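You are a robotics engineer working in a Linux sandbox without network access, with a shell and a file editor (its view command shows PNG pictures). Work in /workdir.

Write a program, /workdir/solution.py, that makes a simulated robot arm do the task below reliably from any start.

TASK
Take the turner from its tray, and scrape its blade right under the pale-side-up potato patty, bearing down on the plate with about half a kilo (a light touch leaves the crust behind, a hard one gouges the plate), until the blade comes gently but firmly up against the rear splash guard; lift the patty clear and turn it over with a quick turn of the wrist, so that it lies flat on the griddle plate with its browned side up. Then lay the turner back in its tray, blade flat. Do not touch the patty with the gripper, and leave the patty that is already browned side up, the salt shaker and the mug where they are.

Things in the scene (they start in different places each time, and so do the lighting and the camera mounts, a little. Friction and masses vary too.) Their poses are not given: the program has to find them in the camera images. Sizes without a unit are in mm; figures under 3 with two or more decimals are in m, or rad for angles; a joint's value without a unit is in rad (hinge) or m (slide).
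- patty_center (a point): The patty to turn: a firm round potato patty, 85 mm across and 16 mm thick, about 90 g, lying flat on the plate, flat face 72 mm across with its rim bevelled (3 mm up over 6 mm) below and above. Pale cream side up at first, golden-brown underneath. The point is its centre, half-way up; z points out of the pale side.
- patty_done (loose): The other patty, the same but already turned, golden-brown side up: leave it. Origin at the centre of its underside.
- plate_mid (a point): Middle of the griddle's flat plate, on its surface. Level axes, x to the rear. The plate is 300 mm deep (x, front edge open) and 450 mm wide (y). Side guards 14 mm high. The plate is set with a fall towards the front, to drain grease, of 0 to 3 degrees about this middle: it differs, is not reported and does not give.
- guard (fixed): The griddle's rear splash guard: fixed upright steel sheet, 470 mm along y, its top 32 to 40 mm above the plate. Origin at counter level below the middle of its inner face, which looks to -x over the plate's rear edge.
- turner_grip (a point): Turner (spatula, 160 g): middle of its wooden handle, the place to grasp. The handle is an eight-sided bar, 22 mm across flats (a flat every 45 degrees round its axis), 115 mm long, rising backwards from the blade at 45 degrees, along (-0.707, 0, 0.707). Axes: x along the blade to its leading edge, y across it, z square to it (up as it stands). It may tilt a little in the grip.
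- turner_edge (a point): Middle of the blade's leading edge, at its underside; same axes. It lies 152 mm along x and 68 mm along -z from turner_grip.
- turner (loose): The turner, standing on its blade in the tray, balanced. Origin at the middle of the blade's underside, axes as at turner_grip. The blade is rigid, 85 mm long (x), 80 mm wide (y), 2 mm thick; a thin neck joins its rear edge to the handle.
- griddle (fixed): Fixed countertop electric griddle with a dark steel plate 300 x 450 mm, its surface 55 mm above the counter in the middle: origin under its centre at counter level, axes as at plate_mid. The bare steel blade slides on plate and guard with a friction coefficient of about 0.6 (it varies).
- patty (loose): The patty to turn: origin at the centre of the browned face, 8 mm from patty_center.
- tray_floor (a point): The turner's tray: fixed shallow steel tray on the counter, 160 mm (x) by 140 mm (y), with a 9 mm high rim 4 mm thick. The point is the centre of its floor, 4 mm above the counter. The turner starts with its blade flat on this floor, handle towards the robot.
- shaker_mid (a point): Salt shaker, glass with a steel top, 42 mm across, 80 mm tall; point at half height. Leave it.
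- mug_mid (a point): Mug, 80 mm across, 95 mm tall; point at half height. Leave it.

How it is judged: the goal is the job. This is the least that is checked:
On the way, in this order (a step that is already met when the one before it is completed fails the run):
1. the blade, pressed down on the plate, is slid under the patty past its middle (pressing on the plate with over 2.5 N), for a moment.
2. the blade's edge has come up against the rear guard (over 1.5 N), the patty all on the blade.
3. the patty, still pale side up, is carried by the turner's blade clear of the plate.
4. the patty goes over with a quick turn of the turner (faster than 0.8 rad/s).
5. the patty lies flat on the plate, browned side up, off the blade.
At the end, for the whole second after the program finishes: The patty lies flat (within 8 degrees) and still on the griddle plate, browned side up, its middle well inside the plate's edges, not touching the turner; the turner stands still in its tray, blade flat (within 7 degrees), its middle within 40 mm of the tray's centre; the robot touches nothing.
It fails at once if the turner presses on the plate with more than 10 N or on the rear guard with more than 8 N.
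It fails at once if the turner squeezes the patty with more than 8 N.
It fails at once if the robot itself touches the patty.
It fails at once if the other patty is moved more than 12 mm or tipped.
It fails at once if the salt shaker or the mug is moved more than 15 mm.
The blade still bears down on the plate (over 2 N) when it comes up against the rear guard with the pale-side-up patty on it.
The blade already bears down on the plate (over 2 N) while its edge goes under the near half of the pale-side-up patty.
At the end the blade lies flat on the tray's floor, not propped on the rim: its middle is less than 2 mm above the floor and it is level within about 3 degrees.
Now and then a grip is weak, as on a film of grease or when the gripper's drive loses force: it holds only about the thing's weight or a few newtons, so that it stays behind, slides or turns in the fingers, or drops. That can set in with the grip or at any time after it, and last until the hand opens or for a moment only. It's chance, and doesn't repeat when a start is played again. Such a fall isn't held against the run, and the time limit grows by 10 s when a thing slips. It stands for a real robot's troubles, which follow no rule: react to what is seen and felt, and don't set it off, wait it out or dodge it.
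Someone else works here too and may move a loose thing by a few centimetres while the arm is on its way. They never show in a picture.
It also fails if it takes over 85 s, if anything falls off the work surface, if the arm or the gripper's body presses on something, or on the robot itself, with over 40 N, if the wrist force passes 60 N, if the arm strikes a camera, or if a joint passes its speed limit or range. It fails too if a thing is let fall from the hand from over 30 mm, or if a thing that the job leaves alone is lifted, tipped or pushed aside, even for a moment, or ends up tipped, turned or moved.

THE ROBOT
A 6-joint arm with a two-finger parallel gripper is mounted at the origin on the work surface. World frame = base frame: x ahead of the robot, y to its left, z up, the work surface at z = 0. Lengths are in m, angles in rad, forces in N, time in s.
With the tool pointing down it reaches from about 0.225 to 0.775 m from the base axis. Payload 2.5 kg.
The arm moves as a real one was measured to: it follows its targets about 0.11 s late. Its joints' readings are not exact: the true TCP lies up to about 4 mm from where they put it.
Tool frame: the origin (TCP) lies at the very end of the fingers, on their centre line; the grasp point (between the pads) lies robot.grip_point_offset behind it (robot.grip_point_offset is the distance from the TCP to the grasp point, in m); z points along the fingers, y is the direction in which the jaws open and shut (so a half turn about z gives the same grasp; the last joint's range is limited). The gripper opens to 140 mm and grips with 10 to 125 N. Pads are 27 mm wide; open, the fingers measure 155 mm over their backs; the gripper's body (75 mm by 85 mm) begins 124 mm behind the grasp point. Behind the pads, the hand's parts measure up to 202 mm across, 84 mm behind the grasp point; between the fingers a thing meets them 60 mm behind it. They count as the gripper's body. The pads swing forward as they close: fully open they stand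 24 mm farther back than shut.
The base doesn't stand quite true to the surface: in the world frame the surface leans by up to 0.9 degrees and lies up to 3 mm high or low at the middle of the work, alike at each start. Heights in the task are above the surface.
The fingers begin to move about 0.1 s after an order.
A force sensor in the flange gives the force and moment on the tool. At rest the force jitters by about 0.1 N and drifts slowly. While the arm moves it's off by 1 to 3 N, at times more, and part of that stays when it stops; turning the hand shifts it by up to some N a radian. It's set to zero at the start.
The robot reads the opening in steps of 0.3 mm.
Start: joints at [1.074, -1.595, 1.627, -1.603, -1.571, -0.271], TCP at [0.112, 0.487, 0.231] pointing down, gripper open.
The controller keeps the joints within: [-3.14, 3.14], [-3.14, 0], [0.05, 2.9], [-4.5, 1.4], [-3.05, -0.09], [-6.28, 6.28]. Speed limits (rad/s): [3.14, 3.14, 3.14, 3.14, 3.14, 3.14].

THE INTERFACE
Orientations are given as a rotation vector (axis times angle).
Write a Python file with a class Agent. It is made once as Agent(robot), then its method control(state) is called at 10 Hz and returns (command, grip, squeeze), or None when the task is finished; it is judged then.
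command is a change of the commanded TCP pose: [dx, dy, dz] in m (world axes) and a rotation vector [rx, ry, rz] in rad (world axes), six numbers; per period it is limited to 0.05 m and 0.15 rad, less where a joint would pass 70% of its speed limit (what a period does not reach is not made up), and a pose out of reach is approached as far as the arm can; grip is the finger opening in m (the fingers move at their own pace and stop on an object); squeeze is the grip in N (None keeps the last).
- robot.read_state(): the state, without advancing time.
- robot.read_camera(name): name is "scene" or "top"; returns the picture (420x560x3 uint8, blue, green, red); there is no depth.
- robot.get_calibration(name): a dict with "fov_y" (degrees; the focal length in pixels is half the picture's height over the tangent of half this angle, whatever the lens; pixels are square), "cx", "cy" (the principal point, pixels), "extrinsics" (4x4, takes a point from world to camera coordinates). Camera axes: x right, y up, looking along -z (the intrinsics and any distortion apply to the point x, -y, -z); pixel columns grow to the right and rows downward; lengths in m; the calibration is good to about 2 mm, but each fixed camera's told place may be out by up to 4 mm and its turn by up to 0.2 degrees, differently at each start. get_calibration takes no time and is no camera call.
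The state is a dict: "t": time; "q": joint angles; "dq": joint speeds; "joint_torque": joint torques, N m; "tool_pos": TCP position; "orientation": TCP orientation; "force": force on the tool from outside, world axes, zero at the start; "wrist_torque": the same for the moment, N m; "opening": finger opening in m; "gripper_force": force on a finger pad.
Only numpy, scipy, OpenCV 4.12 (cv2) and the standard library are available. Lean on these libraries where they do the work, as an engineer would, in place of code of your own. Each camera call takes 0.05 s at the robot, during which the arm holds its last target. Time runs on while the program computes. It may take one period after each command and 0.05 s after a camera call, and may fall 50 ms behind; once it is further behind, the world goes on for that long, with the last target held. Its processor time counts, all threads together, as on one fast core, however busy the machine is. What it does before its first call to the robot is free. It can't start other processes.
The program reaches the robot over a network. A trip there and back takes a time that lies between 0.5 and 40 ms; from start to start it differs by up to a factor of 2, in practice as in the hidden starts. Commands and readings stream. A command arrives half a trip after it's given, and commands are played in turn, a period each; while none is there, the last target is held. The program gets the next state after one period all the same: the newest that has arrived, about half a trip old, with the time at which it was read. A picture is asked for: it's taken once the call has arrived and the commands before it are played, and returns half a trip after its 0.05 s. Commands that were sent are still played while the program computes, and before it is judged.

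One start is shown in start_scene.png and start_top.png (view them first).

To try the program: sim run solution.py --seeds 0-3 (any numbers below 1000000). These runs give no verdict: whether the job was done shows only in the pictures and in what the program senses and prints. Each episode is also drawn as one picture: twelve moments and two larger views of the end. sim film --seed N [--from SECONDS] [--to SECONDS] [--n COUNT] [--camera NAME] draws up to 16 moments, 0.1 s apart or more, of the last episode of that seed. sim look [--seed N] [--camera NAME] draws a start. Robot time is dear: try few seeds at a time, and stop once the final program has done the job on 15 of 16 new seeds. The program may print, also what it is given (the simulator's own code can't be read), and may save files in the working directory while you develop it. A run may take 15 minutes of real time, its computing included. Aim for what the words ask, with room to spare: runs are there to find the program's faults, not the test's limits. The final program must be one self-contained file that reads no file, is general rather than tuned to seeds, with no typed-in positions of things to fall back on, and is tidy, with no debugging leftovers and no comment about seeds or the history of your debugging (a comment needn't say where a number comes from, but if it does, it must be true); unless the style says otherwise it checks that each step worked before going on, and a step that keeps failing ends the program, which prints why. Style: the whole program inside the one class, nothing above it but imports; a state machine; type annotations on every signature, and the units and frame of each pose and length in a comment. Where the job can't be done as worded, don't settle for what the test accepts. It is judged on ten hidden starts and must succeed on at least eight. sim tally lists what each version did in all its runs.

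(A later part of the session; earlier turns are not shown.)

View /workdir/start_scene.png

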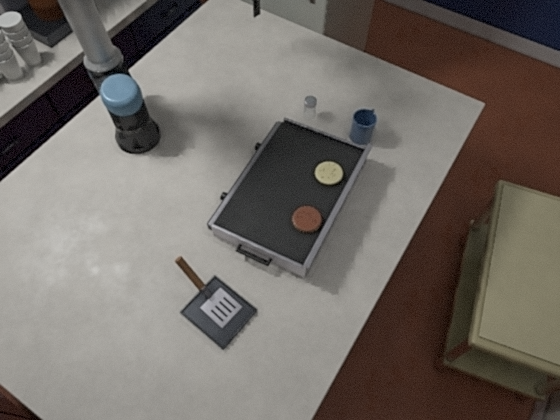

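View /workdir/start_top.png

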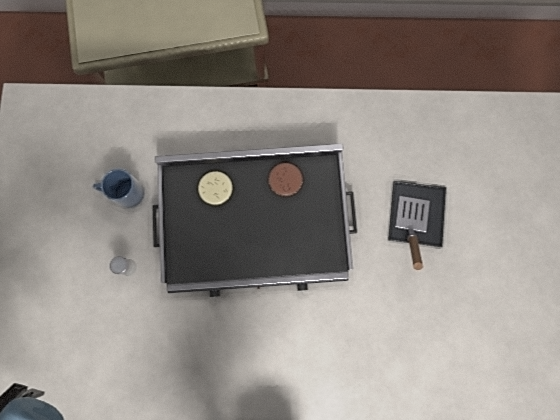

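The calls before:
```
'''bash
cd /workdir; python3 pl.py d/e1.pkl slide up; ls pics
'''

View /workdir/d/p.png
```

```text
38.1 slide [ 424.74  101.69] [ 403.61  103.30] [ 3.38 -5.40  3.06] [-0.36  7.13 -1.34] 0.0 0
38.3 slide [ 425.73  101.52] [ 403.71  103.29] [ 3.94 -5.48  2.79] [-0.22  7.30 -1.43] 0.0 0
38.4 slide [ 426.73  101.36] [ 404.42  103.20] [ 3.80 -6.08  3.33] [-0.50  7.19 -1.49] 0.0 0
38.5 slide [ 427.72  101.20] [ 405.36  103.03] [ 3.59 -5.10  3.06] [-0.35  7.11 -1.40] 0.0 0
38.6 slide [ 428.72  101.00] [ 406.34  102.86] [ 3.04 -4.94  2.11] [-0.37  7.29 -1.31] 0.0 0
38.7 slide [ 429.72  100.81] [ 407.34  102.69] [ 3.57 -4.73  2.40] [-0.30  7.22 -1.19] 0.0 0
38.8 slide [ 430.71  100.62] [ 408.34  102.50] [ 3.43 -5.27  2.41] [-0.42  7.32 -1.43] 0.0 0
38.9 slide [ 431.71  100.40] [ 409.33  102.31] [ 3.82 -4.93  1.78] [-0.31  7.33 -1.36] 0.0 0
39.0 slide [ 432.70  100.20] [ 410.33  102.12] [ 3.68 -5.09  2.10] [-0.27  7.20 -1.25] 0.0 0
39.1 slide [ 433.70  100.01] [ 411.32  101.91] [ 3.30 -4.06  2.28] [ 0.09  7.30 -1.20] 0.0 0
39.2 slide [ 434.69   99.80] [ 412.31  101.71] [ 2.79 -4.19  2.02] [-0.17  7.41 -1.11] 0.0 0
39.3 slide [ 435.69   99.62] [ 413.31  101.51] [ 3.07 -4.33  2.54] [-0.16  7.42 -1.12] 0.0 0
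39.4 slide [ 436.68   99.43] [ 414.30  101.30] [ 3.53 -5.18  2.61] [-0.34  7.25 -1.20] 0.0 0
39.5 slide [ 437.68   99.23] [ 415.31  101.12] [ 3.34 -4.82  2.18] [-0.18  7.25 -1.21] 0.0 0
39.6 slide [ 438.68   99.06] [ 416.30  100.93] [ 3.66 -4.59  2.80] [-0.17  7.18 -1.24] 0.0 0
39.7 slide [ 439.67   98.89] [ 417.29  100.73] [ 3.55 -4.97  2.94] [-0.25  7.21 -1.28] 0.0 0
39.8 slide [ 440.67   98.71] [ 418.29  100.55] [ 3.80 -4.66  2.55] [-0.17  7.23 -1.09] 0.0 0
39.9 slide [ 441.66   98.54] [ 419.29  100.39] [ 3.66 -4.66  3.02] [-0.08  7.30 -1.16] 0.0 0
40.0 slide [ 442.66   98.33] [ 420.28  100.21] [ 3.53 -4.44  1.80] [-0.20  7.33 -1.16] 0.0 0
40.1 slide [ 443.65   98.11] [ 421.27  100.03] [ 3.27 -4.83  1.72] [-0.22  7.39 -1.26] 0.0 0
40.2 slide [ 444.65   97.91] [ 422.27   99.83] [ 3.49 -5.20  2.05] [-0.35  7.44 -1.27] 0.0 0
40.3 slide [ 445.64   97.69] [ 423.27   99.62] [ 3.68 -5.15  1.70] [-0.34  7.36 -1.25] 0.0 0
40.4 slide [ 446.64   97.51] [ 424.26   99.41] [ 3.18 -4.88  2.61] [-0.13  7.38 -1.30] 0.0 0
40.5 slide [ 447.64   97.32] [ 425.26   99.19] [ 3.65 -4.86  2.58] [-0.13  7.33 -1.20] 0.0 0
40.6 slide [ 448.63   97.15] [ 426.25   99.00] [ 3.28 -4.56  2.83] [-0.08  7.22 -1.31] 0.0 0
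40.7 slide [ 449.63   96.98] [ 427.25   98.82] [ 3.10 -4.97  2.87] [-0.24  7.36 -1.17] 0.0 0
40.8 slide [ 450.62   96.78] [ 428.24   98.64] [ 2.96 -4.40  2.12] [-0.12  7.35 -1.08] 0.0 0
40.9 slide [ 451.62   96.60] [ 429.24   98.47] [ 2.75 -4.49  2.75] [-0.06  7.39 -1.14] 0.0 0
41.0 slide [ 452.61   96.42] [ 430.24   98.28] [ 2.65 -4.64  2.66] [-0.27  7.53 -1.22] 0.0 0
41.1 slide [ 453.61   96.23] [ 431.23   98.09] [ 3.22 -4.70  2.53] [-0.22  7.34 -1.18] 0.0 0
41.2 slide [ 454.60   96.03] [ 432.23   97.92] [ 3.58 -5.33  2.08] [-0.33  7.32 -1.31] 0.0 0
41.3 slide [ 455.60   95.83] [ 433.22   97.73] [ 3.69 -4.96  2.23] [-0.37  7.20 -1.35] 0.0 0
41.4 slide [ 456.60   95.62] [ 434.21   97.53] [ 3.96 -4.86  1.69] [-0.26  7.31 -1.36] 0.0 0
41.5 slide [ 457.59   95.41] [ 435.21   97.33] [ 3.43 -4.96  2.09] [-0.26  7.41 -1.14] 0.0 0
41.6 slide [ 458.59   95.20] [ 436.21   97.12] [ 3.33 -4.47  1.76] [-0.31  7.45 -1.25] 0.0 0
41.7 slide [ 459.58   95.00] [ 437.20   96.91] [ 3.04 -4.61  2.12] [-0.23  7.47 -1.16] 0.0 0
41.8 slide [ 460.58   94.79] [ 438.20   96.70] [ 3.25 -5.20  2.12] [-0.30  7.35 -1.22] 0.0 0
41.9 slide [ 461.57   94.60] [ 439.20   96.50] [ 3.59 -5.31  2.38] [-0.43  7.33 -1.34] 0.0 0
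42.0 slide [ 462.57   94.39] [ 440.19   96.29] [ 3.37 -5.36  1.89] [-0.43  7.46 -1.29] 0.0 0
42.1 slide [ 463.56   94.18] [ 441.19   96.10] [ 3.86 -5.72  1.72] [-0.47  7.41 -1.41] 0.0 0
42.2 slide [ 464.56   93.99] [ 442.18   95.90] [ 3.76 -5.24  2.40] [-0.33  7.37 -1.41] 0.0 0
42.3 slide [ 465.56   93.77] [ 443.17   95.68] [ 3.21 -6.12  1.86] [-0.42  7.45 -1.42] 0.0 0
42.4 slide [ 466.55   93.57] [ 444.18   95.49] [ 3.69 -5.60  2.18] [-0.36  7.29 -1.34] 0.0 0
42.5 slide [ 467.55   93.38] [ 445.17   95.27] [ 3.16 -5.51  2.34] [-0.35  7.23 -1.35] 0.0 0
42.6 slide [ 468.54   93.20] [ 446.17   95.08] [ 3.50 -5.68  2.52] [-0.41  7.42 -1.39] 0.0 0
42.7 slide [ 469.54   93.00] [ 447.16   94.88] [ 3.73 -5.27  2.14] [-0.31  7.36 -1.42] 0.0 0
42.8 slide [ 470.53   92.81] [ 448.16   94.70] [ 4.16 -5.13  2.47] [-0.25  7.20 -1.26] 0.0 0
42.9 slide [ 471.53   92.61] [ 449.15   94.50] [ 3.46 -4.98  2.34] [-0.38  7.35 -1.30] 0.0 0
43.0 slide [ 472.52   92.44] [ 450.15   94.30] [ 3.41 -5.02  2.88] [-0.31  7.35 -1.30] 0.0 0
43.1 slide [ 473.52   92.26] [ 451.14   94.11] [ 3.50 -5.40  2.57] [-0.32  7.27 -1.31] 0.0 0
43.2 slide [ 474.52   92.08] [ 452.14   93.94] [ 3.50 -5.08  2.76] [-0.34  7.36 -1.38] 0.0 0
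43.3 slide [ 475.51   91.91] [ 453.13   93.76] [ 3.75 -4.82  2.86] [-0.24  7.26 -1.25] 0.0 0
43.4 slide [ 476.51   91.71] [ 454.13   93.58] [ 3.40 -4.63  2.20] [-0.25  7.40 -1.21] 0.0 0
43.5 slide [ 477.50   91.52] [ 455.13   93.41] [ 3.16 -5.05  2.30] [-0.28  7.46 -1.26] 0.0 0
43.6 slide [ 478.50   91.33] [ 456.12   93.22] [ 3.18 -5.31  2.30] [-0.24  7.47 -1.30] 0.0 0
43.7 slide [ 479.49   91.14] [ 457.12   93.02] [ 2.66 -4.42  2.62] [-0.16  7.51 -1.18] 0.0 0
43.8 slide [ 480.49   90.96] [ 458.11   92.83] [ 3.36 -4.81  2.55] [-0.28  7.43 -1.27] 0.0 0
43.9 slide [ 481.48   90.75] [ 459.11   92.64] [ 3.70 -5.40  1.84] [-0.51  7.39 -1.36] 0.0 0
44.0 slide [ 482.48   90.56] [ 460.10   92.46] [ 3.42 -6.19  2.56] [-0.55  7.33 -1.38] 0.0 0
44.1 slide [ 483.48   90.36] [ 461.10   92.25] [ 3.48 -5.71  1.99] [-0.47  7.39 -1.49] 0.0 0
44.2 slide [ 484.47   90.15] [ 462.09   92.06] [ 3.51 -5.50  2.06] [-0.42  7.43 -1.39] 0.0 0
44.3 slide [ 485.47   89.94] [ 463.09   91.86] [ 2.53 -5.55  1.73] [-0.32  7.58 -1.28] 0.0 0
44.4 slide [ 486.46   89.72] [ 464.09   91.65] [ 3.13 -4.96  1.90] [-0.43  7.55 -1.29] 0.0 0
44.5 slide [ 487.46   89.52] [ 465.08   91.44] [ 3.58 -4.92  2.04] [-0.27  7.40 -1.25] 0.0 0
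44.6 slide [ 488.45   89.32] [ 466.08   91.23] [ 3.31 -6.00  2.18] [-0.45  7.51 -1.29] 0.0 0
44.7 slide [ 489.45   89.10] [ 467.07   91.02] [ 2.81 -5.23  1.61] [-0.36  7.54 -1.34] 0.0 0
44.8 slide [ 490.44   88.90] [ 468.07   90.83] [ 3.12 -5.47  2.15] [-0.36  7.39 -1.38] 0.0 0
44.9 slide [ 491.44   88.68] [ 469.06   90.60] [ 3.72 -4.82  1.72] [-0.37  7.35 -1.39] 0.0 0
45.0 slide [ 492.44   88.50] [ 470.06   90.40] [ 3.56 -5.32  2.68] [-0.46  7.36 -1.23] 0.0 0
45.1 slide [ 493.43   88.30] [ 471.05   90.19] [ 3.36 -6.14  2.12] [-0.49  7.43 -1.45] 0.0 0
45.2 slide [ 494.43   88.09] [ 472.05   89.99] [ 3.11 -6.03  1.92] [-0.51  7.40 -1.35] 0.0 0
45.3 slide [ 495.42   87.87] [ 473.05   89.80] [ 3.47 -5.37  1.68] [-0.49  7.48 -1.27] 0.0 0
45.4 slide [ 496.42   87.66] [ 474.04   89.60] [ 2.97 -6.08  1.73] [-0.52  7.56 -1.35] 0.0 0
45.5 slide [ 497.41   87.45] [ 475.04   89.38] [ 3.26 -5.69  1.96] [-0.58  7.41 -1.37] 0.0 0
45.6 slide [ 498.41   87.25] [ 476.03   89.16] [ 3.52 -5.23  2.20] [-0.44  7.53 -1.48] 0.0 0
45.7 slide [ 499.40   87.07] [ 477.03   88.95] [ 3.16 -5.04  2.67] [-0.37  7.37 -1.28] 0.0 0
45.8 slide [ 500.40   86.87] [ 478.02   88.75] [ 3.50 -5.36  2.24] [-0.23  7.37 -1.25] 0.0 0
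45.9 slide [ 501.40   86.68] [ 479.02   88.57] [ 3.28 -4.43  2.28] [-0.26  7.33 -1.24] 0.0 0
46.0 slide [ 502.39   86.47] [ 480.01   88.37] [ 3.29 -5.23  1.87] [-0.27  7.49 -1.29] 0.0 0
46.1 slide [ 503.39   86.28] [ 481.01   88.17] [ 3.25 -5.11  2.56] [-0.32  7.37 -1.28] 0.0 0
46.2 slide [ 504.38   86.09] [ 482.00   87.97] [ 3.12 -5.25  2.40] [-0.41  7.37 -1.25] 0.0 0
46.3 slide [ 505.38   85.89] [ 483.00   87.78] [ 2.99 -5.35  2.16] [-0.39  7.33 -1.28] 0.0 0
46.4 slide [ 506.37   85.67] [ 484.00   87.59] [ 3.14 -4.96  1.68] [-0.46  7.61 -1.33] 0.0 0
46.5 slide [ 507.37   85.46] [ 485.00   87.39] [ 3.00 -5.80  1.88] [-0.57  7.53 -1.45] 0.0 0
46.6 slide [ 508.36   85.27] [ 485.99   87.18] [ 3.71 -5.50  2.47] [-0.49  7.37 -1.45] 0.0 0
46.7 slide [ 509.36   85.08] [ 486.98   86.97] [ 3.22 -5.52  2.28] [-0.40  7.37 -1.29] 0.0 0
46.8 slide [ 510.36   84.89] [ 487.98   86.77] [ 3.53 -5.33  2.53] [-0.35  7.21 -1.40] 0.0 0
46.9 slide [ 511.35   84.71] [ 488.97   86.58] [ 3.85 -4.90  2.52] [-0.37  7.31 -1.37] 0.0 0
47.0 slide [ 512.35   84.51] [ 489.97   86.39] [ 3.61 -4.81  2.18] [-0.23  7.37 -1.32] 0.0 0
47.1 slide [ 513.34   84.32] [ 490.97   86.21] [ 3.59 -4.68  2.34] [-0.21  7.31 -1.28] 0.0 0
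47.2 slide [ 514.34   84.13] [ 491.96   86.01] [ 3.28 -4.47  2.40] [-0.15  7.31 -1.13] 0.0 0
47.3 slide [ 515.33   83.96] [ 492.95   85.81] [ 3.37 -4.96  3.01] [-0.24  7.28 -1.40] 0.0 0
47.4 slide [ 516.33   83.77] [ 493.95   85.62] [ 3.61 -4.98  2.38] [-0.23  7.30 -1.28] 0.0 0
47.5 slide [ 517.32   83.56] [ 494.94   85.45] [ 3.50 -5.85  1.87] [-0.42  7.35 -1.35] 0.0 0
47.6 slide [ 518.32   83.35] [ 495.95   85.27] [ 3.26 -5.41  1.90] [-0.34  7.35 -1.41] 0.0 0
47.7 slide [ 519.32   83.15] [ 496.94   85.06] [ 2.84 -5.49  2.32] [-0.38  7.43 -1.32] 0.0 0
47.8 slide [ 520.31   82.95] [ 497.93   84.85] [ 3.31 -5.26  2.20] [-0.36  7.32 -1.45] 0.0 0
47.9 slide [ 521.31   82.77] [ 498.93   84.65] [ 4.26 -4.95  2.48] [-0.28  7.29 -1.35] 0.0 0
48.0 slide [ 522.30   82.58] [ 499.93   84.46] [ 4.25 -5.34  2.50] [-0.41  7.11 -1.39] 0.0 0
48.1 slide [ 523.30   82.39] [ 500.92   84.26] [ 3.36 -5.81  2.37] [-0.39  7.50 -1.39] 0.0 0
48.2 slide [ 523.30   82.39] [ 501.92   84.08] [ 2.92 -5.75  2.26] [-0.39  7.44 -1.39] 0.0 0
48.3 slide [ 523.30   82.39] [ 502.84   83.96] [ 3.63 -5.92  2.84] [-0.48  7.14 -1.35] 0.0 0
48.4 slide [ 523.30   82.39] [ 503.12   83.85] [ 3.33 -5.53  2.24] [-0.45  7.33 -1.43] 0.0 0
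48.5 slide [ 523.30   82.39] [ 503.17   83.83] [ 3.14 -5.50  2.45] [-0.45  7.44 -1.29] 0.0 0
48.6 slide [ 523.30   82.39] [ 503.17   83.84] [ 3.43 -5.68  2.32] [-0.43  7.36 -1.38] 0.0 0
48.7 slide [ 523.30   82.39] [ 503.17   83.84] [ 3.31 -5.38  2.62] [-0.40  7.38 -1.33] 0.0 0
48.8 up [ 523.30   82.69] [ 503.17   83.84] [ 3.25 -5.41  2.68] [-0.35  7.16 -1.36] 0.0 0
49.1 up [ 523.30   82.99] [ 503.17   83.86] [ 3.40 -5.57  2.35] [-0.40  7.38 -1.26] 0.0 0
49.2 up [ 523.30   83.29] [ 503.16   84.06] [ 3.02 -5.09  2.27] [-0.37  7.36 -1.34] 0.0 0
49.3 up [ 523.30   83.59] [ 503.16   84.35] [ 3.23 -5.28  2.56] [-0.42  7.42 -1.35] 0.0 0
49.4 up [ 523.30   83.89] [ 503.17   84.66] [ 3.58 -5.17  2.62] [-0.32  7.38 -1.36] 0.0 0
49.5 up [ 523.30   84.19] [ 503.17   84.96] [ 3.64 -5.34  2.75] [-0.42  7.38 -1.35] 0.0 0
49.6 up [ 523.30   84.49] [ 503.18   85.26] [ 3.29 -5.20  2.41] [-0.45  7.38 -1.33] 0.0 0
49.7 up [ 523.30   84.79] [ 503.17   85.55] [ 3.54 -5.13  2.15] [-0.35  7.43 -1.36] 0.0 0
49.8 up [ 523.30   85.09] [ 503.17   85.86] [ 3.52 -5.26  2.31] [-0.43  7.33 -1.39] 0.0 0
49.9 up [ 523.30   85.39] [ 503.18   86.16] [ 3.84 -5.70  2.55] [-0.52  7.25 -1.45] 0.0 0
50.0 up [ 523.30   85.69] [ 503.17   86.46] [ 3.62 -5.36  2.18] [-0.39  7.15 -1.37] 0.0 0
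50.1 up [ 523.30   85.99] [ 503.18   86.76] [ 4.08 -5.59  2.29] [-0.40  7.20 -1.43] 0.0 0
50.2 up [ 523.30   86.29] [ 503.17   87.05] [ 3.98 -5.69  2.02] [-0.45  7.25 -1.43] 0.0 0
50.3 up [ 523.30   86.59] [ 503.17   87.36] [ 4.27 -5.62  2.10] [-0.43  7.20 -1.51] 0.0 0
50.4 up [ 523.30   86.89] [ 503.17   87.66] [ 4.32 -5.43  1.97] [-0.48  7.25 -1.44] 0.0 0
50.5 up [ 523.30   86.89] [ 503.18   87.96] [ 4.01 -5.26  1.93] [-0.41  7.37 -1.34] 0.0 0
50.6 up [ 523.30   86.89] [ 503.19   88.25] [ 4.01 -5.18  2.01] [-0.37  7.19 -1.32] 0.0 0
50.7 up [ 523.30   86.89] [ 503.18   88.33] [ 4.22 -5.00  2.07] [-0.37  7.22 -1.40] 0.0 0
50.8 up [ 523.30   86.89] [ 503.18   88.34] [ 4.18 -5.34  1.69] [-0.37  7.31 -1.38] 0.0 0
50.9 up [ 523.30   86.89] [ 503.17   88.34] [ 3.95 -5.24  1.80] [-0.41  7.33 -1.32] 0.0 0
film_9_0.png
part_0_0.png
```

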